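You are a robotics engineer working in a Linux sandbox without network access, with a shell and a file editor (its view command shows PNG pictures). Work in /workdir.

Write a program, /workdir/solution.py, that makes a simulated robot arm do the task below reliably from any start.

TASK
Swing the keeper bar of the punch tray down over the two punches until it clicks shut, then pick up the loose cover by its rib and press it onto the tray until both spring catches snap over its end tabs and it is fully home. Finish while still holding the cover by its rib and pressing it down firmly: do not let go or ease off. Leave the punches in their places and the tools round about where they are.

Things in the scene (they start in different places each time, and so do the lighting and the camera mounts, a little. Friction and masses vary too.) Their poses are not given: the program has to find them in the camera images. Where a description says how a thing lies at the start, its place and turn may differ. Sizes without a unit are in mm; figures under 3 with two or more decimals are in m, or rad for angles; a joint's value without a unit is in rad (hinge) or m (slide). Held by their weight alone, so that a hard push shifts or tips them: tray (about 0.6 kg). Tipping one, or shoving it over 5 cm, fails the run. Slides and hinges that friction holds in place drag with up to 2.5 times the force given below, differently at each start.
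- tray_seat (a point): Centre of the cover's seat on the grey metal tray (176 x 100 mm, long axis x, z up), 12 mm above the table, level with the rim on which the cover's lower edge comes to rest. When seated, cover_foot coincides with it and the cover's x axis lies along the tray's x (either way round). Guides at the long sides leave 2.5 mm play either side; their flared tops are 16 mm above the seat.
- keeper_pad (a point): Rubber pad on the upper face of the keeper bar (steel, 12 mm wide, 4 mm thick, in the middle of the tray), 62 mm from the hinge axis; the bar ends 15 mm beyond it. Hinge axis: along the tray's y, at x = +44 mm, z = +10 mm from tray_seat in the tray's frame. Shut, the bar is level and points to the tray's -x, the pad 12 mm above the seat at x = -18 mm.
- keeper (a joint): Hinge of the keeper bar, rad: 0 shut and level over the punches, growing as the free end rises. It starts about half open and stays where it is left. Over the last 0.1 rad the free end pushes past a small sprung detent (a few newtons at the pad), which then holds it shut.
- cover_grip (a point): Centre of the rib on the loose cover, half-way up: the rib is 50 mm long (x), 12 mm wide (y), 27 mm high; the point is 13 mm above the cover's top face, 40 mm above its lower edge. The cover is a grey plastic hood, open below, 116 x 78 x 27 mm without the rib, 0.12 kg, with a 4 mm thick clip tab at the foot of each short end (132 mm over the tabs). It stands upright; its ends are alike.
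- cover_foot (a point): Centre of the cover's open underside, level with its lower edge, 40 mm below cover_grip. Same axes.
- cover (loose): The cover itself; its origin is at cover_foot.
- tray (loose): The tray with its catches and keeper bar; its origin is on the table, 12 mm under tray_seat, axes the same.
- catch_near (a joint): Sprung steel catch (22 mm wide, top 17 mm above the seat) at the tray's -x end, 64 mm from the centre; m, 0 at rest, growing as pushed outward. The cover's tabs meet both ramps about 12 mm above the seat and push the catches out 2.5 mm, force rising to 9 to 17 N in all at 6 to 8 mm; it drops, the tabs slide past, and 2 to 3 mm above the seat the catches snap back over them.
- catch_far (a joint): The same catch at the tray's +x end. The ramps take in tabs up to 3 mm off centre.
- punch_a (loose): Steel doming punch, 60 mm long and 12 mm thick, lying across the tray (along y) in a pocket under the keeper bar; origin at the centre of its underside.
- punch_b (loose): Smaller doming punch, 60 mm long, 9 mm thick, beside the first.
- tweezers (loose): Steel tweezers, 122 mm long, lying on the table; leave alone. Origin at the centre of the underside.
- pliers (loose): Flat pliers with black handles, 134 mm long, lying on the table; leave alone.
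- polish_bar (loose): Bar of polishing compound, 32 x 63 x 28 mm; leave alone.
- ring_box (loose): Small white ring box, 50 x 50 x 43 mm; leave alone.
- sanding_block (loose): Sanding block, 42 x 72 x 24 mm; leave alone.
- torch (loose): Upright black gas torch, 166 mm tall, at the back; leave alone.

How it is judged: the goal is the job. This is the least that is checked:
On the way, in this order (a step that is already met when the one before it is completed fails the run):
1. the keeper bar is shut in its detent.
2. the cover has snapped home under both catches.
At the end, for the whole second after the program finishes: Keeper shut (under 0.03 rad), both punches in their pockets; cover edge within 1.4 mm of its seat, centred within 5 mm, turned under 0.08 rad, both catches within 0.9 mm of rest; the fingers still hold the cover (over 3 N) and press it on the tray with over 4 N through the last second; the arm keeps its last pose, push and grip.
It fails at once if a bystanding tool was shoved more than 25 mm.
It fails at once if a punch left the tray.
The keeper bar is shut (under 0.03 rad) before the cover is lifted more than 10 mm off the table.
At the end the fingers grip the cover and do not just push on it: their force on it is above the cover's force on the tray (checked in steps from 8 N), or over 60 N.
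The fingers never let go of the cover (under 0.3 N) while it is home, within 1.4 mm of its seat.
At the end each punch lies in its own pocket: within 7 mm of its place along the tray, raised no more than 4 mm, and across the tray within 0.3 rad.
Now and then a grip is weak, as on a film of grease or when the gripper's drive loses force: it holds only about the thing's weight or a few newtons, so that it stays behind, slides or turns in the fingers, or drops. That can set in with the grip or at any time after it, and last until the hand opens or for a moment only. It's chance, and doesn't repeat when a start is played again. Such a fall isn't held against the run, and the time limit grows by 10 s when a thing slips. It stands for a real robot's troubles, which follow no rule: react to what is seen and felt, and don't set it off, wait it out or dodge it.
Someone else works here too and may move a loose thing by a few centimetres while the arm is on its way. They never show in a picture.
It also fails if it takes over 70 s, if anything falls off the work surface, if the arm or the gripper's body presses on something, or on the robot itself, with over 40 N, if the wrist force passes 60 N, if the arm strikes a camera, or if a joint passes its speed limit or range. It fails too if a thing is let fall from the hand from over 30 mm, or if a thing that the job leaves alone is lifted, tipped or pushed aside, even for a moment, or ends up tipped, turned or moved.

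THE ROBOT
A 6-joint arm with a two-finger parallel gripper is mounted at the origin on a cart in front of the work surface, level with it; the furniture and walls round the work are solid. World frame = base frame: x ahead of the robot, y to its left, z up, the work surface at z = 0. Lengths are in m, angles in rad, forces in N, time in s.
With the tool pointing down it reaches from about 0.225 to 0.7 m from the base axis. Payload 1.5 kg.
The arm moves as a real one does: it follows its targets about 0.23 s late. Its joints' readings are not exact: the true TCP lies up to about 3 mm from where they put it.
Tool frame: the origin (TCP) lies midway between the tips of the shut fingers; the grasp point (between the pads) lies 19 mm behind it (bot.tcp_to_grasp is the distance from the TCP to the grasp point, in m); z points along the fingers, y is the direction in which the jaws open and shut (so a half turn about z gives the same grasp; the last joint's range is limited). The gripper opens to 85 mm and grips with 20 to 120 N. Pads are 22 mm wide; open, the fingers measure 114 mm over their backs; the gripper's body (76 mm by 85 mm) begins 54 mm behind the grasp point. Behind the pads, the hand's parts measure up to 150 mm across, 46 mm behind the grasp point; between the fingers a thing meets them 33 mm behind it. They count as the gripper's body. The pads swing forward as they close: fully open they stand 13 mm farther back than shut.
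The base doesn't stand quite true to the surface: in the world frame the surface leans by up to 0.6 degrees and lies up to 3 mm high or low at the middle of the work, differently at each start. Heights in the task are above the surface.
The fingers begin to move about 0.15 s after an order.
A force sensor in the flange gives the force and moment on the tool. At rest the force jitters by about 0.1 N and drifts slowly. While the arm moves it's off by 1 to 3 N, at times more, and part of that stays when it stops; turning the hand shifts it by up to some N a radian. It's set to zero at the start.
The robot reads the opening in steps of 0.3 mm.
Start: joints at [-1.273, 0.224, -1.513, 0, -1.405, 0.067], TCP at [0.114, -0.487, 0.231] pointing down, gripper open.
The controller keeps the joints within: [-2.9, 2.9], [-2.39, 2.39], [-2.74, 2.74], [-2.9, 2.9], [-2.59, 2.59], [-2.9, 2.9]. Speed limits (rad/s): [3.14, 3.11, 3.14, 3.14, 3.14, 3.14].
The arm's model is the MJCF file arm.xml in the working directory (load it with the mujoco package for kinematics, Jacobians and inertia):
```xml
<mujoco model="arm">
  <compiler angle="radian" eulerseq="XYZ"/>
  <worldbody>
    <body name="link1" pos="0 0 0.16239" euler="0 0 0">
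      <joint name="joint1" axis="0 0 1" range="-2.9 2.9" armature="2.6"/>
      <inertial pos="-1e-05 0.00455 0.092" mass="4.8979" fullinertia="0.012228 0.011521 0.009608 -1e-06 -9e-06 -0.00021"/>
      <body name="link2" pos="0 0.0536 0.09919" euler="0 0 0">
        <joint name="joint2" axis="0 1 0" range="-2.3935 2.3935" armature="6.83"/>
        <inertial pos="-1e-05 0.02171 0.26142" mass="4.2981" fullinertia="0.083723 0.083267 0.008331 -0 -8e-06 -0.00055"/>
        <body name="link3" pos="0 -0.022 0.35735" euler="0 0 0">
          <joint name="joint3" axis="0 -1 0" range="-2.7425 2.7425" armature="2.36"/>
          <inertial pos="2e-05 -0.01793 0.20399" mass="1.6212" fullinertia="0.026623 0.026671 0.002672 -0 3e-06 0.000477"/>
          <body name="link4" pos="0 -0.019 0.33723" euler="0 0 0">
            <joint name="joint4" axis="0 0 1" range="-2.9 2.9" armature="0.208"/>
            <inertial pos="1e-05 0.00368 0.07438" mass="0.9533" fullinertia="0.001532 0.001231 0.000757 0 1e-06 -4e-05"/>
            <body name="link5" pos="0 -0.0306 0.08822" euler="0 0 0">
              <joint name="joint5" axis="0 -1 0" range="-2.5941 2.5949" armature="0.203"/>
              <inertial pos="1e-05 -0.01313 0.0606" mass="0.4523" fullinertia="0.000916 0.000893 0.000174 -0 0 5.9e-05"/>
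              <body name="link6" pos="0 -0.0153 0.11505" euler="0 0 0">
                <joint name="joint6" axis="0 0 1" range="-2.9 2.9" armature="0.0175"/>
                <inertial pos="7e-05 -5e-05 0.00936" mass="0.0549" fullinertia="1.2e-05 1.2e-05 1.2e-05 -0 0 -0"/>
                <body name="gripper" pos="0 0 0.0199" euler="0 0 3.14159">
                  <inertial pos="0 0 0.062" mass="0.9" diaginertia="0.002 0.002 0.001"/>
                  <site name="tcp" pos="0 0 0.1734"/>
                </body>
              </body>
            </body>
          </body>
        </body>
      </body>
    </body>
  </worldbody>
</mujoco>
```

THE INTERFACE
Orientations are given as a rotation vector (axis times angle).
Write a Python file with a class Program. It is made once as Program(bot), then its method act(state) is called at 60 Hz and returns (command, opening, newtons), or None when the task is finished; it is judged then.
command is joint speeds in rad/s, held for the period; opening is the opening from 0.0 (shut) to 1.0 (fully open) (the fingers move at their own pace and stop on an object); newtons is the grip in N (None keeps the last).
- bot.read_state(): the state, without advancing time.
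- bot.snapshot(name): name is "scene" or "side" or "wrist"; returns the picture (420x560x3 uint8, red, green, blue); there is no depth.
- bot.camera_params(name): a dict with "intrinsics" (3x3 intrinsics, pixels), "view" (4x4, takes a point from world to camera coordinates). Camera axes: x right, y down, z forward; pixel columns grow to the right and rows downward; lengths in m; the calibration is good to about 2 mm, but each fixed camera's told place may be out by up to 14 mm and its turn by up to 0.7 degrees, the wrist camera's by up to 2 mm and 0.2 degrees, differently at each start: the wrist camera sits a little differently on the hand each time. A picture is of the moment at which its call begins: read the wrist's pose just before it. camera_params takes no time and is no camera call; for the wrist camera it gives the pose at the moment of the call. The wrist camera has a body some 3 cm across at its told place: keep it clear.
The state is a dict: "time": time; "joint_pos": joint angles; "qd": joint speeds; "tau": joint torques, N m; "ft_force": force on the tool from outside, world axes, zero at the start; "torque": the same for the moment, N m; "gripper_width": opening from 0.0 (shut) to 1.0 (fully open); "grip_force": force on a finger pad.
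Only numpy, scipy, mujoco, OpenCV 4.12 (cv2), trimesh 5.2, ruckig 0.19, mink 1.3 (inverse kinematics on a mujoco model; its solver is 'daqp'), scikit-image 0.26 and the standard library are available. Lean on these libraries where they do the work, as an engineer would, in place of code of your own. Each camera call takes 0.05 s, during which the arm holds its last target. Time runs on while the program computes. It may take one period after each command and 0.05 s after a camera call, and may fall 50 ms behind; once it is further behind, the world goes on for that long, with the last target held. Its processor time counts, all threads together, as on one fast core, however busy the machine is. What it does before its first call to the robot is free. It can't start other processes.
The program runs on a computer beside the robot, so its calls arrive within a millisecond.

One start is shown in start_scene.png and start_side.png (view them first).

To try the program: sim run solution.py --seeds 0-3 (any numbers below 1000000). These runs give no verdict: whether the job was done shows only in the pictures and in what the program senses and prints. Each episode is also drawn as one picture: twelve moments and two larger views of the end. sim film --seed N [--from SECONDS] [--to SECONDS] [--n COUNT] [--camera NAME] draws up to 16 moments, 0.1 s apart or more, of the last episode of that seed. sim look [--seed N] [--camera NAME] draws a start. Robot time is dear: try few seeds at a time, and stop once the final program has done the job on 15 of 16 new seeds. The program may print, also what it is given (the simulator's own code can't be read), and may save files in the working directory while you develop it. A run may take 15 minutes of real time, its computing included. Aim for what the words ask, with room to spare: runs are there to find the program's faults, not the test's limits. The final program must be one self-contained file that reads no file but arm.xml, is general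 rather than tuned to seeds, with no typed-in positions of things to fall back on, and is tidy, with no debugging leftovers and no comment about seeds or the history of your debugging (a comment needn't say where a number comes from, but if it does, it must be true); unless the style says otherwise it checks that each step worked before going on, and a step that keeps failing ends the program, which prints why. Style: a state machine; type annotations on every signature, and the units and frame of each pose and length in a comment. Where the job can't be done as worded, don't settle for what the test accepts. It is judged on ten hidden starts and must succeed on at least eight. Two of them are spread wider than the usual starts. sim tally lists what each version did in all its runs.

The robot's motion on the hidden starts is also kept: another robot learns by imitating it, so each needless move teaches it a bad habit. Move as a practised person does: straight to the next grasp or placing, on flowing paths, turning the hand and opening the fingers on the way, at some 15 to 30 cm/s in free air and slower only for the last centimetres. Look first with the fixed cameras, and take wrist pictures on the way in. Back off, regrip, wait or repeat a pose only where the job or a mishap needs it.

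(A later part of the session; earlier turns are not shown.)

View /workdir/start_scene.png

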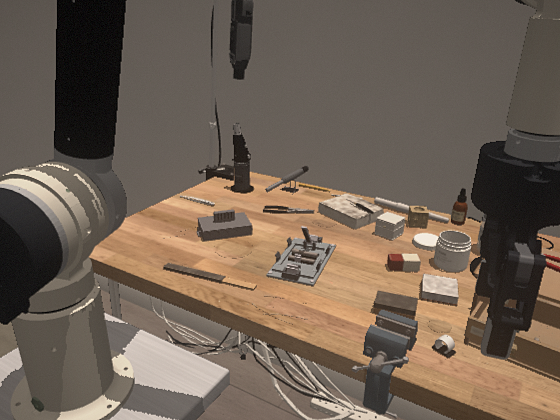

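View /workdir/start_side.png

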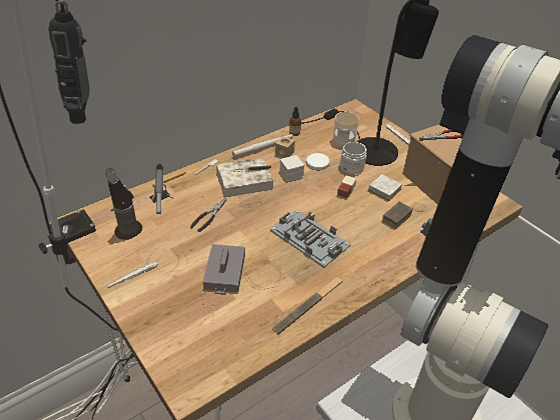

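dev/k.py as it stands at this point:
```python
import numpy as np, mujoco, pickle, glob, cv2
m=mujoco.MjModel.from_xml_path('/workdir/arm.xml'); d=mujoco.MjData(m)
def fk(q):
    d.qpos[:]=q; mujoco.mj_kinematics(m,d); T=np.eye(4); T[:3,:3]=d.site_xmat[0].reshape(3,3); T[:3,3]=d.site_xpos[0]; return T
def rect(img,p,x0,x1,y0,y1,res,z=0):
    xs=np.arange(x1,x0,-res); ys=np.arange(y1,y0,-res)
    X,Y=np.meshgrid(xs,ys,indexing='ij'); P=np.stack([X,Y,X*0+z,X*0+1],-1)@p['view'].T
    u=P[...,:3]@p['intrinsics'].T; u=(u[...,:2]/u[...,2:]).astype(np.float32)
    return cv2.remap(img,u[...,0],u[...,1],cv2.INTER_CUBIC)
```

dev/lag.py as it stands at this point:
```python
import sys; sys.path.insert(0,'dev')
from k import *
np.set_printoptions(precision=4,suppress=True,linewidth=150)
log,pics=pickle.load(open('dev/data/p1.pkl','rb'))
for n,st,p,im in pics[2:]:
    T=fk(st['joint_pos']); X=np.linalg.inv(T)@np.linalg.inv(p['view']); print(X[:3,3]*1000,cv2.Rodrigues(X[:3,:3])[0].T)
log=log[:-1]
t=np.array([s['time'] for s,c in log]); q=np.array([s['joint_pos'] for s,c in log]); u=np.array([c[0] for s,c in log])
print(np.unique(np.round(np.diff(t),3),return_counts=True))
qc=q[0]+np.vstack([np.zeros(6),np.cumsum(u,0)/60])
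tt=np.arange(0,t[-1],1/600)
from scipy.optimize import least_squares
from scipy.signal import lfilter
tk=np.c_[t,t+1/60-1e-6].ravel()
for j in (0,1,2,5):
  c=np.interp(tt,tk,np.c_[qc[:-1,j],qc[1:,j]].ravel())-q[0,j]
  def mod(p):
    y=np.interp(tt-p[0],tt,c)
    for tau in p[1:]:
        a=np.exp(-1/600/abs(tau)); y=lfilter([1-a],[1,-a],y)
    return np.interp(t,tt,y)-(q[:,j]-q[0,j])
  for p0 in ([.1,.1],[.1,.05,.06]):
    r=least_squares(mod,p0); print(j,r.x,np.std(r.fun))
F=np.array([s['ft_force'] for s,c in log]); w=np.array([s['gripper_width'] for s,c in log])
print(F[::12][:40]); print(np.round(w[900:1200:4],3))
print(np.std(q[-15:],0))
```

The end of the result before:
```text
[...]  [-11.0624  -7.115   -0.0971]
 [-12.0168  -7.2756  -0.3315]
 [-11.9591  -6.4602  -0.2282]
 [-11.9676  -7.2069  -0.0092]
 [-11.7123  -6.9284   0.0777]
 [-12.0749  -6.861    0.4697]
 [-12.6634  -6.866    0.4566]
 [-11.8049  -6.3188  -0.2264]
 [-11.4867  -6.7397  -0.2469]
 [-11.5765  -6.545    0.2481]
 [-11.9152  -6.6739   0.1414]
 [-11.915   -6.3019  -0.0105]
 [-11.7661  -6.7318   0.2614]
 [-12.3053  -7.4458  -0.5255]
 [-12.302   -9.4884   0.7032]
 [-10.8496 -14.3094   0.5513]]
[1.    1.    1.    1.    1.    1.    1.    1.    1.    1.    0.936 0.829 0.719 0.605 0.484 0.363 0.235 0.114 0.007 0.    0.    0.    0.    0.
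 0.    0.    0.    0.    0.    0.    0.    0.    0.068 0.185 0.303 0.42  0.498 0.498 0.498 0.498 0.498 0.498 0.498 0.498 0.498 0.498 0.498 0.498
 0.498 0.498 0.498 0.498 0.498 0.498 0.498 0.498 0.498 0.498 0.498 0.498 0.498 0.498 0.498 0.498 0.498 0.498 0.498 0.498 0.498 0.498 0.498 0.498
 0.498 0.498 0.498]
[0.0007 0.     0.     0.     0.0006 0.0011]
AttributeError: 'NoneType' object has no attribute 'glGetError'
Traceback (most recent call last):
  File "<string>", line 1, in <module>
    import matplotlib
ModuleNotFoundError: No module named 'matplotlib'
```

```bash
cd /workdir; cat > dev/geo.py <<'E'
import sys; sys.path.insert(0,'dev')
from k import *
from scipy.optimize import least_squares
from scipy.spatial.transform import Rotation as R
from scipy.ndimage import map_coordinates
np.set_printoptions(precision=2,suppress=True,linewidth=150)
log,pics=pickle.load(open('dev/data/p1.pkl','rb'))
def proj(p,X):
    u=(X@p['view'][:3,:3].T+p['view'][:3,3])@p['intrinsics'].T; return u[:,:2]/u[:,2:]
def pose(x): 
    T=np.eye(4);T[:3,:3]=R.from_euler('xyz',x[3:6]).as_matrix();T[:3,3]=x[:3];return T
def outline(p,T,a,b,h):
    c=np.linalg.inv(T)@np.linalg.inv(p['view'])[:,3]
    P=[];N=[]
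    for ax,(e,f) in enumerate(((a,b),(b,a))):
        for s in (-1,1):
            t=np.arange(-f+.004,f-.003,.003); X=np.zeros((len(t),3)); X[:,ax]=s*e; X[:,1-ax]=t; X[:,2]=0 if s*c[ax]>e else 1
            n=np.zeros(3); n[ax]=s; P.append(X); N.append(np.tile(n,(len(t),1)))
    return np.vstack(P),np.vstack(N)
def fit(ids,x,a,b,h,free,skip):
  x=np.r_[x,a,b,h]
  for rad in (14,6,3,3):
    obs=[]
    for i in ids:
        _,st,p,im=pics[i]; im=im.astype(float); T=pose(x)
        c=im[...,0]-im[...,2]+0.03*im.sum(2); w=c/(im.sum(2)+20)
        P,N=outline(p,T,a,b,h); k=skip(P); P,N=P[k],N[k]
        W=lambda P,x=x:(P*[x[6]/a,x[7]/b,x[8]]*(np.abs(N)+[0,0,1])+P*(1-np.abs(N))*[1,1,0])@pose(x)[:3,:3].T+x[:3]
        u=proj(p,W(P)); tg=proj(p,W(P)+np.cross([0,0,1],N)@T[:3,:3].T*1e-3)-u; tg/=np.linalg.norm(tg,axis=1)[:,None]; n=np.c_[tg[:,1],-tg[:,0]]
        n*=np.sign(((proj(p,W(P)+N@T[:3,:3].T*1e-3)-u)*n).sum(1))[:,None]
        s=np.arange(-rad-2,rad+2.01,.5); U=u[:,None]+n[:,None]*s[None,:,None]
        pw=map_coordinates(w,[U[...,1],U[...,0]],order=1,cval=np.nan); pc=map_coordinates(c,[U[...,1],U[...,0]],order=1,cval=np.nan); pv=map_coordinates(im.sum(2),[U[...,1],U[...,0]],order=1)
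        g=np.nan_to_num(pw[:,8:]-pw[:,:-8]+pw[:,6:-2]-pw[:,2:-6]); j=g.argmax(1); ok=(g.max(1)>.2)&(pv.min(1)>110)
        seg=np.take_along_axis(pc,j[:,None]+np.arange(9),1); fr=(seg-seg[:,:1])/(seg[:,-1:]-seg[:,:1]); off=s[j+8]-np.trapezoid(fr,dx=.5,axis=1); ok&=np.isfinite(off)
        obs.append((p,P[ok],N[ok],(u+n*off[:,None])[ok],n[ok]))
    def res(y,split=False):
        z=x.copy(); z[free]=y; r=[]
        for p,P,N,u,n in obs:
            X=(P*[z[6]/a,z[7]/b,z[8]]*(np.abs(N)+[0,0,1])+P*(1-np.abs(N))*[1,1,0])@pose(z)[:3,:3].T+z[:3]
            r.append(((proj(p,X)-u)*n).sum(1))
        return r if split else np.concatenate(r)
    r=least_squares(res,x[free],loss='soft_l1',f_scale=.3,x_scale=1e-3); x[free]=r.x
  print(ids,x*1000,[(len(e),round(float(np.median(np.abs(e))),2)) for e in res(r.x,True)])
  return x
sk=lambda P:(np.abs(P[:,1])>.022)&~((np.abs(P[:,0])>.018)&(np.abs(P[:,0])<.05))
x=np.array([.565,.12,0,0,0,.14])
for i in range(3,11): fit([i],x,.088,.05,.008,[0,1,2,5],sk)
x=fit(range(3,11),x,.088,.05,.008,[0,1,2,5],sk)[:6]
xt=fit(range(3,11),x,.088,.05,.008,[0,1,2,3,4,5,6,7,8],sk)
sk2=lambda P:np.abs(P[:,1])>.016
x=np.array([.545,-.14,0,0,0,.92])
for i in (2,11,12,13): fit([i],x,.058,.039,.027,[0,1,2,5],sk2)
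fit([2,11,12,13],x,.058,.039,.027,[0,1,2,5,6,7,8],sk2)
T=pose(xt); o=[]
for i,z in ((5,.008),(8,.008),(7,.008),(9,.008)):
    p=dict(pics[i][2]); p['view']=p['view']@T
    r=rect(pics[i][3],p,-.1,.1,-.06,.06,.00025,xt[8]).copy()
    for k in range(0,800,40): cv2.line(r,(0,k),(25,k),(255,0,0)); cv2.putText(r,str(100-k//4),(25,k+4),0,.4,(0,0,255))
    for k in range(0,480,40): cv2.line(r,(k,0),(k,20),(255,0,0))
    o.append(r)
cv2.imwrite('/tmp/z.png',cv2.hconcat(o)[...,::-1]); np.save('dev/data/T0.npy',T)
E
python dev/geo.py
```

View /tmp/z.png

```text
[3] [  475.98   143.49   294.13     0.       0.   -2950.01    88.      50.       8.  ] [(0, nan)]
[4] [695.24 144.29 255.92   0.     0.   139.59  88.    50.     8.  ] [(0, nan)]
[5] [725.89 139.2  225.9    0.     0.   139.63  88.    50.     8.  ] [(0, nan)]
[6] [634.34 257.58 228.77   0.     0.   150.5   88.    50.     8.  ] [(0, nan)]
[7] [ 481.44   80.37  236.51    0.      0.   3273.12   88.     50.      8.  ] [(52, 0.07)]
[8] [  423.15   168.51    91.81     0.       0.   -2992.18    88.      50.       8.  ] [(0, nan)]
[9] [617.9  212.79 194.13   0.     0.   215.88  88.    50.     8.  ] [(0, nan)]
[10] [676.29 131.95 235.78   0.     0.   139.53  88.    50.     8.  ] [(0, nan)]
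range(3, 11) [578.31 106.98   3.22   0.     0.   142.    88.    50.     8.  ] [(79, 0.21), (96, 0.36), (102, 0.68), (96, 2.42), (102, 2.47), (66, 2.81), (63, 0.24), (75, 0.25)]
range(3, 11) [578.41 107.22   7.51  26.6   -6.41 141.86  86.58  49.15   7.56] [(79, 0.27), (96, 0.25), (103, 1.03), (98, 0.42), (104, 1.22), (66, 2.67), (63, 0.35), (74, 0.24)]
[2] [1472.83 -847.61    3.5     0.      0.    938.05   58.     39.     27.  ] [(0, nan)]
[11] [ 36112.65 -27223.5       3.57      0.        0.      919.29     58.       39.       27.  ] [(0, nan)]
[12] [ 544.36 -144.35  197.1     0.      0.    920.14   58.     39.     27.  ] [(0, nan)]
[13] [ 569.45  -88.43  220.1     0.      0.   4072.81   58.     39.     27.  ] [(0, nan)]
[2, 11, 12, 13] [-5296.62  4184.75   876.39     0.       0.    1060.55   152.      39.   -1210.24] [(0, nan), (0, nan), (0, nan), (0, nan)]
numpy/_core/fromnumeric.py:3860: RuntimeWarning: Mean of empty slice.
  return _methods._mean(a, axis=axis, dtype=dtype,
numpy/_core/_methods.py:144: RuntimeWarning: invalid value encountered in scalar divide
  ret = ret.dtype.type(ret / rcount)
```

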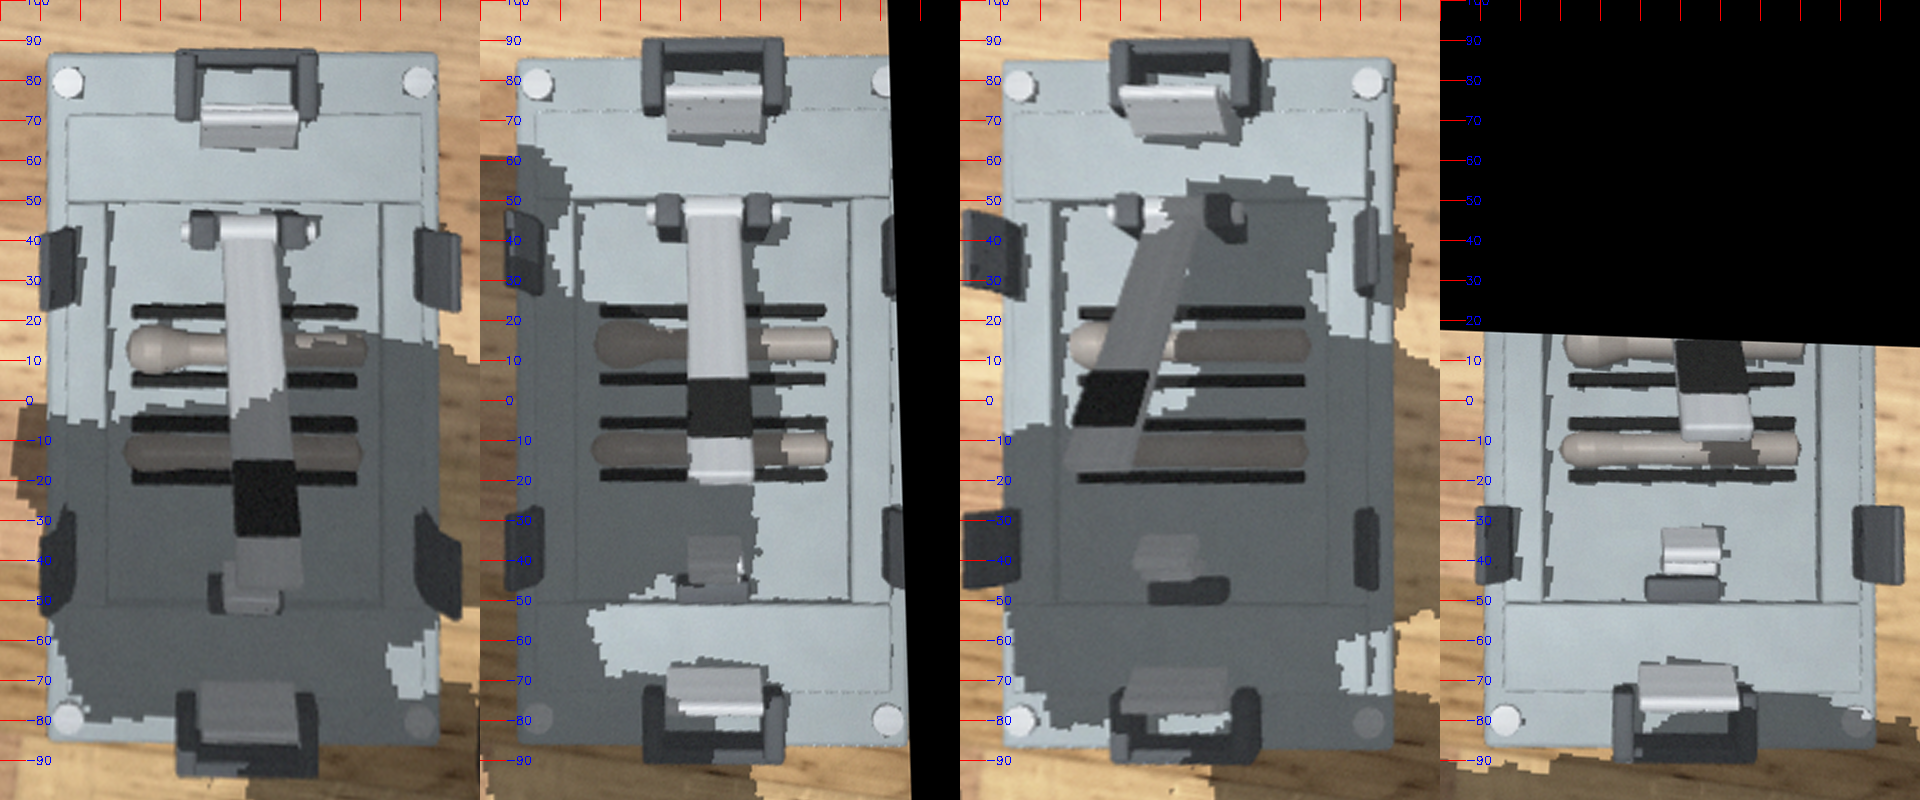

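```bash
cd /workdir; sed -i 's/x=np.array(\[.565,.12,0,0,0,.14\])/x=np.array([.578,.107,0.003,0,0,.142])/; s/x=np.array(\[.545,-.14,0,0,0,.92\])/x=np.array([.553,-.148,0,0,0,.93])/; s/for rad in (14,6,3,3)/for rad in (12,8,4,3,3)/; s/x_scale=1e-3/x_scale=1e-3,bounds=(x[free]-.03,x[free]+.03)/; s/^xt=fit(range(3,11)/xt=fit([3,4,5,9,10]/' dev/geo.py; sed -i 's/\[0,1,2,3,4,5,6,7,8\]/[0,1,2,3,4,5,6,7]/' dev/geo.py; python dev/geo.py 2>&1
```

```text
[3] [577.99 107.15   2.72   0.     0.   142.79  88.    50.     8.  ] [(79, 0.07)]
[4] [578.2  106.73   2.5    0.     0.   142.62  88.    50.     8.  ] [(96, 0.09)]
[5] [578.09 106.34   2.58   0.     0.   142.55  88.    50.     8.  ] [(102, 0.09)]
[6] [581.09 105.62   1.76   0.     0.   141.28  88.    50.     8.  ] [(97, 0.42)]
[7] [577.57 109.22   2.57   0.     0.   143.8   88.    50.     8.  ] [(104, 0.15)]
[8] [578.15 109.18   2.36   0.     0.   143.93  88.    50.     8.  ] [(67, 0.1)]
[9] [578.08 107.09   2.25   0.     0.   143.23  88.    50.     8.  ] [(63, 0.07)]
[10] [578.14 106.86   2.42   0.     0.   142.38  88.    50.     8.  ] [(75, 0.07)]
range(3, 11) [578.31 106.98   3.22   0.     0.   142.    88.    50.     8.  ] [(79, 0.21), (96, 0.36), (102, 0.68), (96, 2.42), (102, 2.47), (66, 2.81), (63, 0.24), (75, 0.25)]
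[3, 4, 5, 9, 10] [578.16 106.86   3.4   11.17  -2.46 141.16  87.76  49.85   8.  ] [(79, 0.32), (96, 0.13), (102, 0.66), (63, 0.31), (75, 0.11)]
[2] [ 552.83 -159.78    3.63    0.      0.    981.41   58.     39.     27.  ] [(89, 0.06)]
[11] [ 554.12 -161.04    3.73    0.      0.    981.53   58.     39.     27.  ] [(102, 0.06)]
[12] [ 541.72 -179.68    3.75    0.      0.    981.16   58.     39.     27.  ] [(36, 0.06)]
[13] [ 551.51 -159.9     3.71    0.      0.    984.     58.     39.     27.  ] [(101, 0.08)]
[2, 11, 12, 13] [ 553.69 -159.77   16.72    0.      0.    981.44   57.24   38.49   18.31] [(87, 1.88), (102, 0.09), (94, 0.94), (102, 0.31)]
```

```bash
cd /workdir; cat > solution.py <<'E'
"""Shut the punch tray's keeper bar, then snap the cover onto the tray and keep pressing."""
from __future__ import annotations

from collections import Counter, deque
from dataclasses import dataclass
from enum import Enum, auto
from typing import Any, Generator

import cv2
import mink
import mujoco
import numpy as np
import ruckig
from scipy.optimize import least_squares
from scipy.spatial.transform import Rotation

Array = np.ndarray
DT = 1 / 60

SEAT_Z = 0.012
HINGE_X, HINGE_Z = 0.044, 0.022
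PAD_RADIUS = 0.062
BAR_FACE = 0.002
RAIL_XS = (0.0225, -0.0195)
RAIL_Z = 0.010
COVER_TOP = 0.027
RIB_TOP = 0.054
RIB_WIDTH = 0.012
STROKE = 0.085
FINGER_HALF = 0.011
TOOL_DOWN = np.diag([1.0, -1.0, -1.0, 1.0])


def to_matrix(pose: Array) -> Array:
    cr, cp, cy = np.cos(pose[3:])
    sr, sp, sy = np.sin(pose[3:])
    return np.array([[cy * cp, cy * sp * sr - sy * cr, cy * sp * cr + sy * sr, pose[0]],
                     [sy * cp, sy * sp * sr + cy * cr, sy * sp * cr - cy * sr, pose[1]],
                     [-sp, cp * sr, cp * cr, pose[2]], [0, 0, 0, 1]])


def to_pose(matrix: Array) -> Array:
    return np.r_[matrix[:3, 3], Rotation.from_matrix(matrix[:3, :3]).as_euler("xyz")]


def apply(matrix: Array, points: Array) -> Array:
    return points @ matrix[:3, :3].T + matrix[:3, 3]


def facing(pose: Array, yaw: float) -> Array:
    turns = round((yaw - pose[5]) / np.pi)
    sign = -1.0 if turns % 2 else 1.0
    return np.r_[pose[:3], sign * pose[3:5], pose[5] + turns * np.pi]


def keeper_point(angle: Any, radius: Any, y: Any = 0.0) -> Array:
    c, s = np.cos(angle), np.sin(angle)
    return np.stack(np.broadcast_arrays(HINGE_X - radius * c + BAR_FACE * s, y,
                                        HINGE_Z + radius * s + BAR_FACE * c), axis=-1)


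@dataclass(frozen=True)
class Box:
    name: str
    half_x: float
    half_y: float
    height: float
    end_gap: float
    side_gap: tuple[float, float]

    def corners(self, pad: float = 0.0) -> Array:
        return np.array([(sx * (self.half_x + pad), sy * (self.half_y + pad), z)
                         for sx in (-1, 1) for sy in (-1, 1) for z in (0.0, self.height)])

    def outline(self, eye: Array) -> tuple[Array, Array]:
        points, normals = [], []
        halves = (self.half_x, self.half_y)
        for axis, (low, high) in enumerate(((-1.0, self.end_gap), self.side_gap)):
            reach = halves[1 - axis] - 0.004
            along = np.linspace(-reach, reach, int(reach / 0.00125))
            along = along[(np.abs(along) < low) | (np.abs(along) > high)]
            for sign in (-1, 1):
                edge = np.zeros((len(along), 3))
                edge[:, axis], edge[:, 1 - axis] = sign * halves[axis], along
                edge[:, 2] = 0.0 if sign * eye[axis] > halves[axis] else self.height
                points.append(edge)
                normals.append(np.tile(sign * np.eye(3)[axis], (len(along), 1)))
        return np.vstack(points), np.vstack(normals)


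TRAY = Box("tray", 0.088, 0.050, 0.008, 0.022, (0.018, 0.052))
COVER = Box("cover", 0.058, 0.039, COVER_TOP, 0.015, (0.0, 0.0))


class View:
    def __init__(self, image: Array, params: dict[str, Array]) -> None:
        self.camera = np.asarray(params["intrinsics"]) @ np.asarray(params["view"])[:3]
        self.eye = np.linalg.inv(params["view"])[:3, 3]
        red, green, blue = cv2.split(image.astype(np.float32))
        self.light = red + green + blue + 20
        warmth = (red - blue) / self.light
        sparse = warmth[::8, ::8]
        wood = float(np.median(sparse[sparse > 0.08])) if np.any(sparse > 0.08) else 0.18
        self.wood = np.clip((warmth - wood + 0.2) / 0.2, -0.25, 1.25)
        self.clear = np.ones(image.shape[:2], np.float32)

    def project(self, points: Array) -> Array:
        rays = points @ self.camera[:, :3].T + self.camera[:, 3]
        return rays[..., :2] / rays[..., 2:]

    @staticmethod
    def sample(layer: Array, pixels: Array) -> Array:
        grid = pixels.astype(np.float32).reshape(len(pixels), -1, 2)
        return cv2.remap(layer, grid, None, cv2.INTER_LINEAR).reshape(pixels.shape[:-1])

    def hide(self, points: Array) -> None:
        cv2.fillConvexPoly(self.clear, cv2.convexHull(self.project(points).round().astype(np.int32)), 0.0)

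    def hide_hand(self, hand: Array, width: float) -> None:
        for side in (-1, 1):
            for inner, outer, low in ((width / 2 - 0.003, width / 2 + 0.020, -0.003), (-0.003, 0.1, 0.036)):
                self.hide(apply(hand, np.array([(x, side * y, z) for x in (-0.02, 0.014)
                                                for y in (inner, outer) for z in (low, 0.08)])))


def search(view: View, box: Box, centre: Array, reach: tuple[float, float], yaws: Array) -> tuple[Array, float]:
    cell, band = 0.003, 0.008
    plane = centre[2] + box.height
    half = int((np.hypot(box.half_x, box.half_y) + 0.025) / cell)
    nx, ny = (int(r / cell) + half for r in reach)
    grid = np.zeros((2 * ny + 1, 2 * nx + 1, 3))
    grid[..., 0] = centre[0] + cell * np.arange(-nx, nx + 1)
    grid[..., 1] = centre[1] + cell * np.arange(-ny, ny + 1)[:, None]
    grid[..., 2] = plane
    pixels = view.project(grid)
    grey = np.clip(4 * (0.5 - view.sample(view.wood, pixels)), -1, 1) * view.sample(view.clear, pixels)
    best, best_score = centre, -np.inf
    for yaw in yaws:
        corners = apply(to_matrix(np.r_[centre[:3], 0, 0, yaw]), box.corners())
        rays = corners - view.eye
        flat = (view.eye + rays * (plane - view.eye[2]) / rays[:, 2:])[:, :2]
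        inside = np.zeros((2 * half + 1,) * 2, np.uint8)
        hull = cv2.convexHull((16 * ((flat - centre[:2]) / cell + half)).round().astype(np.int32))
        cv2.fillConvexPoly(inside, hull, 1, shift=4)
        disc = cv2.getStructuringElement(cv2.MORPH_ELLIPSE, (2 * round(band / cell) + 1,) * 2)
        ring, rim = cv2.dilate(inside, disc) - inside, inside - cv2.erode(inside, disc)
        template = 0.3 * rim / rim.sum() + 0.2 * inside / inside.sum() - 0.5 * ring / ring.sum()
        _, score, _, (col, row) = cv2.minMaxLoc(cv2.matchTemplate(grey, template.astype(np.float32), cv2.TM_CCORR))
        if score > best_score:
            best, best_score = np.r_[grid[row + half, col + half, :2], centre[2], 0, 0, yaw], score
    return best, best_score


def find_edges(view: View, box: Box, pose: Array, span: int) -> tuple[Array, Array, Array, int]:
    frame = to_matrix(pose)
    points, normals = box.outline(apply(np.linalg.inv(frame), view.eye))
    pixels = view.project(apply(frame, points))
    tangent = view.project(apply(frame, points + 0.001 * np.cross(normals, (0, 0, 1)))) - pixels
    outward = view.project(apply(frame, points + 0.001 * normals)) - pixels
    across = tangent[:, ::-1] * (1, -1) / np.linalg.norm(tangent, axis=1, keepdims=True)
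    across *= np.sign(np.sum(across * outward, axis=1, keepdims=True))
    steps = np.arange(-span - 2, span + 2.1, 0.5)
    lines = pixels[:, None] + across[:, None] * steps[:, None]
    seen = view.sample(view.clear, lines).min(axis=1) > 0.99
    wood, light = view.sample(view.wood, lines), view.sample(view.light, lines)
    rise = (wood[:, 8:] - wood[:, :-8] + wood[:, 6:-2] - wood[:, 2:-6]) / 2
    start = rise.argmax(axis=1)
    window = np.take_along_axis(wood * light, start[:, None] + np.arange(9), axis=1)
    share = (window - window[:, :1]) / np.maximum(window[:, -1:] - window[:, :1], 1.0)
    offset = steps[start + 8] - np.trapezoid(np.clip(share, -0.2, 1.2), dx=0.5, axis=1)
    found = seen & (rise.max(axis=1) > 0.45)
    return points[found], (pixels + across * offset[:, None])[found], across[found], int(seen.sum())


def refine(view: View, box: Box, guess: Array, sigma: Array) -> tuple[Array, float] | None:
    pose = guess
    for span in (8, 4, 2):
        points, pixels, across, seen = find_edges(view, box, pose, span)
        if len(points) < 25:
            return None

        def misfit(change: Array) -> Array:
            moved = view.project(apply(to_matrix(guess + change * sigma), points))
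            return np.r_[np.sum((moved - pixels) * across, axis=1), change]

        fit = least_squares(misfit, (pose - guess) / sigma, loss="soft_l1", f_scale=0.4, ftol=1e-3, max_nfev=12)
        pose = guess + fit.x * sigma
    spread = np.sqrt(np.diag(np.linalg.inv(fit.jac.T @ fit.jac + 1e-3 * np.eye(6)))) * sigma
    if spread[:2].max() > 0.002:
        return None
    return pose, float(np.sum(np.abs(fit.fun[:-6]) < 0.7) / seen)


FLAT = np.array([0.01, 0.01, 0.005, 1e-4, 1e-4, 0.1])
HELD = np.array([0.01, 0.005, 0.01, 0.003, 0.05, 0.03])


def track(view: View, box: Box, guess: Array) -> Array | None:
    rough, _ = search(view, box, guess, (0.075, 0.075), guess[5] + np.linspace(-0.48, 0.48, 13))
    result = refine(view, box, rough, FLAT)
    return result[0] if result and result[1] > 0.6 else None


def orient_tray(view: View, tray: Array) -> Array:
    rails = np.array([[(x, y, RAIL_Z) for y in np.linspace(-0.026, 0.026, 14)] for x in RAIL_XS])
    ways = [facing(tray, tray[5] + turn) for turn in (0, np.pi)]
    return min(ways, key=lambda way: np.log(view.sample(view.light, view.project(apply(to_matrix(way), rails))) + 1).mean())


def keeper_angle(view: View, tray: Array) -> float | None:
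    angles = np.arange(-0.1, 1.4, 0.01)[:, None, None]
    ys = np.linspace(-0.004, 0.004, 5)

    def brightness(radii: Array) -> Array:
        pixels = view.project(apply(to_matrix(tray), keeper_point(angles, radii[:, None], ys)))
        shade = np.log(view.sample(view.light, pixels) + 1).mean(axis=(1, 2))
        return np.where(view.sample(view.clear, pixels).min(axis=(1, 2)) > 0.99, shade, np.nan)

    pad = brightness(PAD_RADIUS + np.linspace(-0.0075, 0.0075, 9))
    bar = np.minimum(*(brightness(PAD_RADIUS + side * np.linspace(0.0085, 0.0125, 4)) for side in (-1, 1)))
    contrast = np.nan_to_num(bar - pad)
    return float(angles.flat[contrast.argmax()]) if contrast.max() > 0.6 else None


class Profile:
    def __init__(self, start: Array, acceleration: list[float], jerk: list[float]) -> None:
        size = len(start)
        self.planner = ruckig.Ruckig(size, DT)
        self.input, self.output = ruckig.InputParameter(size), ruckig.OutputParameter(size)
        self.input.current_position = self.input.target_position = list(start)
        self.input.max_velocity = [0.1] * size
        self.input.max_acceleration, self.input.max_jerk = acceleration, jerk
        self.remaining = 0.0

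    def aim(self, goal: Array, speed: list[float]) -> None:
        self.input.target_position, self.input.max_velocity = list(goal), speed
        self.remaining = np.inf

    def step(self) -> Array:
        try:
            self.input.synchronization = ruckig.Synchronization.Phase
            self.planner.update(self.input, self.output)
        except ruckig.RuckigError:
            self.input.synchronization = ruckig.Synchronization.No
            self.planner.update(self.input, self.output)
        self.output.pass_to_input(self.input)
        self.remaining = max(self.output.trajectory.duration - self.output.time, 0.0)
        return np.array(self.output.new_position)


class Arm:
    LEVEL = [0, 1, 3, 4, 5]

    def __init__(self, model: mujoco.MjModel, joints: Array) -> None:
        self.commanded, self.measured = mink.Configuration(model, joints.copy()), mink.Configuration(model)
        self.task = mink.FrameTask("tcp", "site", position_cost=1.0, orientation_cost=0.3, lm_damping=0.01)
        self.limits = [mink.ConfigurationLimit(model, min_distance_from_limits=0.05),
                       mink.VelocityLimit(model, {f"joint{i}": 2.2 for i in range(1, 7)})]
        self.target = to_pose(self.hand_frame(joints))
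        self.level = Profile(self.target[self.LEVEL], [0.7, 0.7, 3, 3, 4], [4, 4, 20, 20, 25])
        self.height = Profile(self.target[2:3], [0.8], [8.0])

    def hand_frame(self, joints: Array) -> Array:
        self.measured.update(joints)
        return self.measured.get_transform_frame_to_world("tcp", "site").as_matrix() @ TOOL_DOWN

    def move_over(self, pose: Array, speed: float = 0.28) -> None:
        way = np.abs(pose[:2] - self.target[:2]) + 1e-9
        each = speed * way.max() / np.linalg.norm(way)
        self.level.aim(pose[self.LEVEL], [each, each, 0.8, 0.8, 1.4])

    def move_to_height(self, z: float, speed: float) -> None:
        self.height.aim(np.array([z]), [speed])

    def step(self) -> Array:
        self.target[self.LEVEL], self.target[2] = self.level.step(), self.height.step()[0]
        self.task.set_target(mink.SE3.from_matrix(to_matrix(self.target) @ TOOL_DOWN))
        speeds = mink.solve_ik(self.commanded, [self.task], DT, "daqp", damping=1e-6, limits=self.limits)
        self.commanded.integrate_inplace(speeds, DT)
        return speeds


class State(Enum):
    SURVEY = auto()
    REACH_KEEPER = auto()
    SHUT_KEEPER = auto()
    REACH_COVER = auto()
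    GRASP = auto()
    CARRY = auto()
    PRESS = auto()
    DONE = auto()


Step = Generator[None, None, State]


class Program:
    def __init__(self, bot: Any) -> None:
        model = mujoco.MjModel.from_xml_path("arm.xml")
        cv2.setNumThreads(1)
        self.bot = bot
        self.arm = Arm(model, np.array(bot.read_state()["joint_pos"]))
        self.opening, self.squeeze = 1.0, 80.0
        self.forces: deque[Array] = deque(maxlen=12)
        self.zero = np.zeros(3)
        self.looked = -np.inf
        self.machine = self.run()

    def act(self, state: dict[str, Any]) -> tuple[Array, float, float] | None:
        self.time = state["time"]
        self.hand = to_pose(self.arm.hand_frame(state["joint_pos"]))
        self.width, self.grip = state["gripper_width"] * STROKE, state["grip_force"]
        self.forces.append(np.array(state["ft_force"]))
        self.force = np.mean(list(self.forces)[-2:], axis=0) - self.zero
        if next(self.machine, State.DONE) is State.DONE:
            return None
        return self.arm.step(), self.opening, self.squeeze

    def run(self) -> Generator[None, None, None]:
        self.state = State.SURVEY
        while self.state is not State.DONE:
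            print(f"{self.time:5.2f} s {self.state.name}")
            self.state = yield from getattr(self, self.state.name.lower())()

    def look(self) -> tuple[View, Array]:
        state, params = self.bot.read_state(), self.bot.camera_params("wrist")
        view = View(self.bot.snapshot("wrist"), params)
        hand = self.arm.hand_frame(state["joint_pos"])
        view.hide_hand(hand, state["gripper_width"] * STROKE)
        self.looked = state["time"]
        return view, hand

    def tare(self) -> None:
        self.zero = np.mean(self.forces, axis=0)
        self.force = np.zeros(3)

    def distance_to(self, pose: Array) -> float:
        return float(np.linalg.norm(self.hand[:2] - pose[:2]))

    def glide_down(self, goal: float, slow_from: float, slow: float, fast: float = 0.16) -> None:
        room = max(self.arm.target[2] - slow_from, 0.0)
        self.arm.move_to_height(goal, min(fast, float(np.sqrt(slow ** 2 + 0.5 * room))))

    def survey(self) -> Step:
        params = self.bot.camera_params("side")
        view = View(self.bot.snapshot("side"), params)
        centre, yaws = np.array([0.52, 0, 0, 0, 0, 0]), np.linspace(-np.pi / 2, np.pi / 2, 24, endpoint=False)
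        self.tray, a = search(view, TRAY, centre, (0.18, 0.36), yaws)
        view.hide(apply(to_matrix(self.tray), TRAY.corners()))
        self.cover, b = search(view, COVER, centre, (0.18, 0.36), yaws)
        print("survey", self.tray, a, self.cover, b)
        self.keeper = 0.8
        yield
        return State.REACH_KEEPER

    def push_pose(self, z: float) -> Array:
        radius = 0.066
        angle = np.arcsin(np.clip((z - self.tray[2] - HINGE_Z - BAR_FACE) / radius, 0, np.sin(min(self.keeper + 0.15, 1.4))))
        point = apply(to_matrix(self.tray), keeper_point(angle, radius) + (FINGER_HALF, 0, 0))
        return facing(np.r_[point, 0, 0, self.tray[5]], np.arctan2(point[1], point[0]))

    def reach_keeper(self) -> Step:
        self.opening = 0.0
        hover, sighted, rough = 0.115, False, self.tray
        self.arm.move_over(self.push_pose(hover))
        yield
        self.arm.move_to_height(hover, (self.hand[2] - hover) / self.arm.level.remaining)
        while not (sighted and self.arm.level.remaining < 0.25):
            if self.distance_to(self.tray) < 0.15 and self.time > self.looked + 0.35:
                view, _ = self.look()
                tray = track(view, TRAY, self.tray)
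                if tray is not None:
                    self.tray = orient_tray(view, tray)
                    angle = keeper_angle(view, self.tray)
                    print(self.time, "tray", self.tray, angle)
                    if angle is not None:
                        self.keeper, sighted = angle, True
                    self.arm.move_over(self.push_pose(hover))
            if self.time > 8:
                return State.DONE
            yield
        self.cover[:3] += self.tray[:3] - rough[:3]
        return State.SHUT_KEEPER

    def shut_keeper(self) -> Step:
        self.tare()
        shut = self.tray[2] + HINGE_Z + BAR_FACE
        while self.force[2] < 10 and self.arm.target[2] > shut - 0.0079:
            if self.hand[2] > 0.085 and self.time > self.looked + 0.35:
                view, _ = self.look()
                tray = track(view, TRAY, self.tray)
                print(self.time, "tray", tray, keeper_angle(view, self.tray))
                if tray is not None:
                    self.tray = tray
                    shut = self.tray[2] + HINGE_Z + BAR_FACE
            self.glide_down(shut - 0.008, shut + 0.004, 0.008, 0.12)
            self.arm.move_over(self.push_pose(self.arm.target[2] - 0.008))
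            yield
        print("touch", self.hand[2] - shut, self.arm.target[2] - shut, self.force)
        return State.REACH_COVER

    def grasp_pose(self) -> Array:
        point = apply(to_matrix(self.cover), np.array([0, 0, COVER_TOP + 0.003]))
        return np.r_[point, self.cover[3:]]

    def reach_cover(self) -> Step:
        hover, sighted = 0.095, False
        self.arm.move_to_height(hover, 0.2)
        while self.arm.target[2] < self.tray[2] + 0.034:
            yield
        self.opening = 0.5
        self.cover = facing(self.cover, self.arm.target[5])
        self.arm.move_over(self.grasp_pose())
        while self.hand[2] < 0.065:
            yield
        view, _ = self.look()
        tray = track(view, TRAY, self.tray)
        print(self.time, "tray", tray, keeper_angle(view, self.tray if tray is None else tray))
        start = self.time
        while self.time < start + 6:
            if self.distance_to(self.cover) < 0.12 and self.time > self.looked + 0.35 and self.hand[2] > self.cover[2] + 0.055:
                view, _ = self.look()
                cover = track(view, COVER, self.cover)
                print(self.time, "cover", cover, self.hand)
                if cover is not None:
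                    self.cover, sighted = cover, True
                    self.arm.move_over(self.grasp_pose())
            yield
            goal = self.grasp_pose()
            if sighted and self.arm.level.remaining < 0.35:
                self.glide_down(goal[2], goal[2] + 0.005, 0.04)
            if self.hand[2] < goal[2] + 0.004:
                return State.GRASP
        return State.DONE

    def grasp(self) -> Step:
        self.opening = 0.0
        start = self.time
        while self.grip < 50 and self.time < start + 1.0:
            yield
        print("grip", self.width, self.grip, self.force)
        self.held = np.linalg.inv(to_matrix(self.hand)) @ to_matrix(self.cover)
        print("held", to_pose(self.held))
        return State.CARRY

    def seat_pose(self) -> Array:
        held = to_pose(self.held) * (1, 1, 1, 0, 0, 1)
        seat = facing(self.tray + (0, 0, SEAT_Z, 0, 0, 0), self.arm.target[5]) * (1, 1, 1, 0, 0, 1)
        return to_pose(to_matrix(seat) @ np.linalg.inv(to_matrix(held)))

    def carry(self) -> Step:
        base = self.arm.target[2]
        self.arm.move_to_height(base + 0.06, 0.18)
        while self.arm.target[2] < base + 0.025:
            yield
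        self.arm.move_over(self.seat_pose())
        yield
        while self.hand[2] > self.seat_pose()[2] + 0.022 or self.arm.level.remaining > 0.2:
            if self.time > self.looked + 0.35 and self.hand[2] > base + 0.01:
                view, hand = self.look()
                result = refine(view, COVER, to_pose(hand @ self.held), HELD)
                if result:
                    print(self.time, "held", to_pose(np.linalg.inv(hand) @ to_matrix(result[0])), result[1])
                if result and result[1] > 0.7:
                    self.held = np.linalg.inv(hand) @ to_matrix(result[0])
                view.hide(apply(hand @ self.held, COVER.corners(0.002)))
                tray = track(view, TRAY, self.tray)
                print(self.time, "tray", tray)
                if tray is not None:
                    self.tray = tray
                self.arm.move_over(self.seat_pose())
            yield
            if self.arm.level.remaining < 0.25:
                seat = self.seat_pose()[2]
                self.glide_down(seat + 0.005, seat + 0.016, 0.012, 0.1)
        return State.PRESS

    def press(self) -> Step:
        self.tare()
        seat = self.seat_pose()[2]
        while self.force[2] < 20 and self.arm.target[2] > seat - 0.0079:
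            self.glide_down(seat - 0.008, seat + 0.016, 0.008, 0.1)
            yield
        self.arm.move_to_height(self.arm.target[2] + 0.001, 0.02)
        for _ in range(60):
            yield
        print("end", self.hand[2] - seat, self.arm.target[2] - seat, self.force)
        self.look()
        return State.DONE
E
cat > dev/wrap.txt <<'E'


import pickle as _pk, time as _tm
np.set_printoptions(precision=4,suppress=True,linewidth=160)
class _Bot:
    def __init__(s,b): s.b=b; s.pics=[]; s.tcp_to_grasp=b.tcp_to_grasp
    def read_state(s): return s.b.read_state()
    def camera_params(s,n): return s.b.camera_params(n)
    def snapshot(s,n):
        st,p=s.b.read_state(),s.b.camera_params(n); im=s.b.snapshot(n); s.pics.append((n,st,p,im)); return im
_P=Program
class Program(_P):
    def __init__(s,bot):
        super().__init__(_Bot(bot)); s._log=[]; s._name='dev/data/run_%d.pkl'%_tm.time_ns()
    def _save(s): _pk.dump((s._log,s.bot.pics),open(s._name,'wb'))
    def _fault(s,st,c): return st,c
    def act(s,st):
        t=_tm.process_time()
        try: c=super().act(st)
        except BaseException: s._save(); raise
        s._log.append(dict(st=st,c=c,state=s.state.name,hand=s.hand.copy(),tgt=s.arm.target.copy(),f=s.force.copy(),cpu=_tm.process_time()-t))
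        if c is None: s._save(); print(s._name)
        return c
E
cat > dev/go.sh <<'E'
cd /workdir; cat solution.py dev/wrap.txt $2 > dev/logged.py; sim run dev/logged.py --seeds $1
E
cat > dev/t1.py <<'E'
import sys; sys.path.insert(0,'dev'); sys.path.insert(0,'.')
from k import *; import solution as S, time
np.set_printoptions(precision=4,suppress=True,linewidth=150); cv2.setNumThreads(1)
log,pics=pickle.load(open('dev/data/p1.pkl','rb'))
centre, yaws = np.array([0.52, 0, 0, 0, 0, 0]), np.linspace(-np.pi / 2, np.pi / 2, 24, endpoint=False)
for i in (0,1):
    t=time.time(); v=S.View(pics[i][3],pics[i][2]); T,a=S.search(v,S.TRAY,centre,(.18,.36),yaws); v.hide(S.apply(S.to_matrix(T),S.TRAY.corners())); C,b=S.search(v,S.COVER,centre,(.18,.36),yaws); print(T,a,C,b,time.time()-t)
o=[]
for n,st,p,im in pics[2:]:
    t=time.time(); v=S.View(im,p); v.hide_hand(fk(st['joint_pos'])@S.TOOL_DOWN,st['gripper_width']*.085)
    r=S.track(v,S.TRAY,T); 
    if r is not None: r=S.orient_tray(v,r); print('tray',r,S.keeper_angle(v,r),time.time()-t)
    print('   cover',S.track(v,S.COVER,C)); o.append((im*(0.6+0.4*v.clear[...,None])+(1-v.clear[...,None])*[60,0,0]).astype(np.uint8)[...,::-1])
cv2.imwrite('/tmp/z.png',cv2.hconcat([o[3],o[8],o[10]]))
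E
python dev/t1.py
```

View /tmp/z.png

```text
[0.598  0.111  0.     0.     0.     0.1309] 0.5918563604354858 [ 0.559  -0.162   0.      0.      0.      0.9163] 0.6054215431213379 0.04762387275695801
[0.565  0.117  0.     0.     0.     0.1309] 0.6534324884414673 [ 0.532  -0.138   0.      0.      0.      1.0472] 0.7475787401199341 0.035808563232421875
tray [ 0.5755  0.1104 -0.0004 -0.     -0.      0.1442] 0.7499999999999996 0.02538466453552246
   cover [ 0.5528 -0.1597  0.0039  0.     -0.      0.982 ]
tray [ 0.578   0.1071  0.0029  0.     -0.      0.1428] 0.7099999999999996 0.023517608642578125
   cover None
tray [ 0.5782  0.1067  0.0026  0.     -0.      0.1427] 0.6699999999999996 0.024871826171875
   cover None
tray [ 0.5782  0.1063  0.0025  0.     -0.      0.1422] 0.5899999999999996 0.026075124740600586
   cover None
tray [0.581  0.1056 0.0027 0.     0.     0.1425] 0.7199999999999996 0.023803234100341797
   cover None
tray [ 0.5776  0.1092  0.0025  0.     -0.      0.1426] 0.7099999999999996 0.02371382713317871
   cover None
tray [ 0.5781  0.1092  0.0024  0.     -0.      0.1437] 0.7099999999999996 0.02419424057006836
   cover None
tray [ 0.5781  0.1071  0.0023  0.     -0.      0.1431] None 0.024488449096679688
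   cover None
tray [ 0.5783  0.1069  0.0025 -0.     -0.      0.1419] 0.6799999999999996 0.027090072631835938
   cover None
   cover [ 0.5541 -0.1609  0.0038  0.     -0.      0.9814]
   cover [ 0.554  -0.1614  0.004  -0.     -0.      0.9824]
   cover [ 0.5515 -0.1599  0.0038  0.     -0.      0.9837]
```

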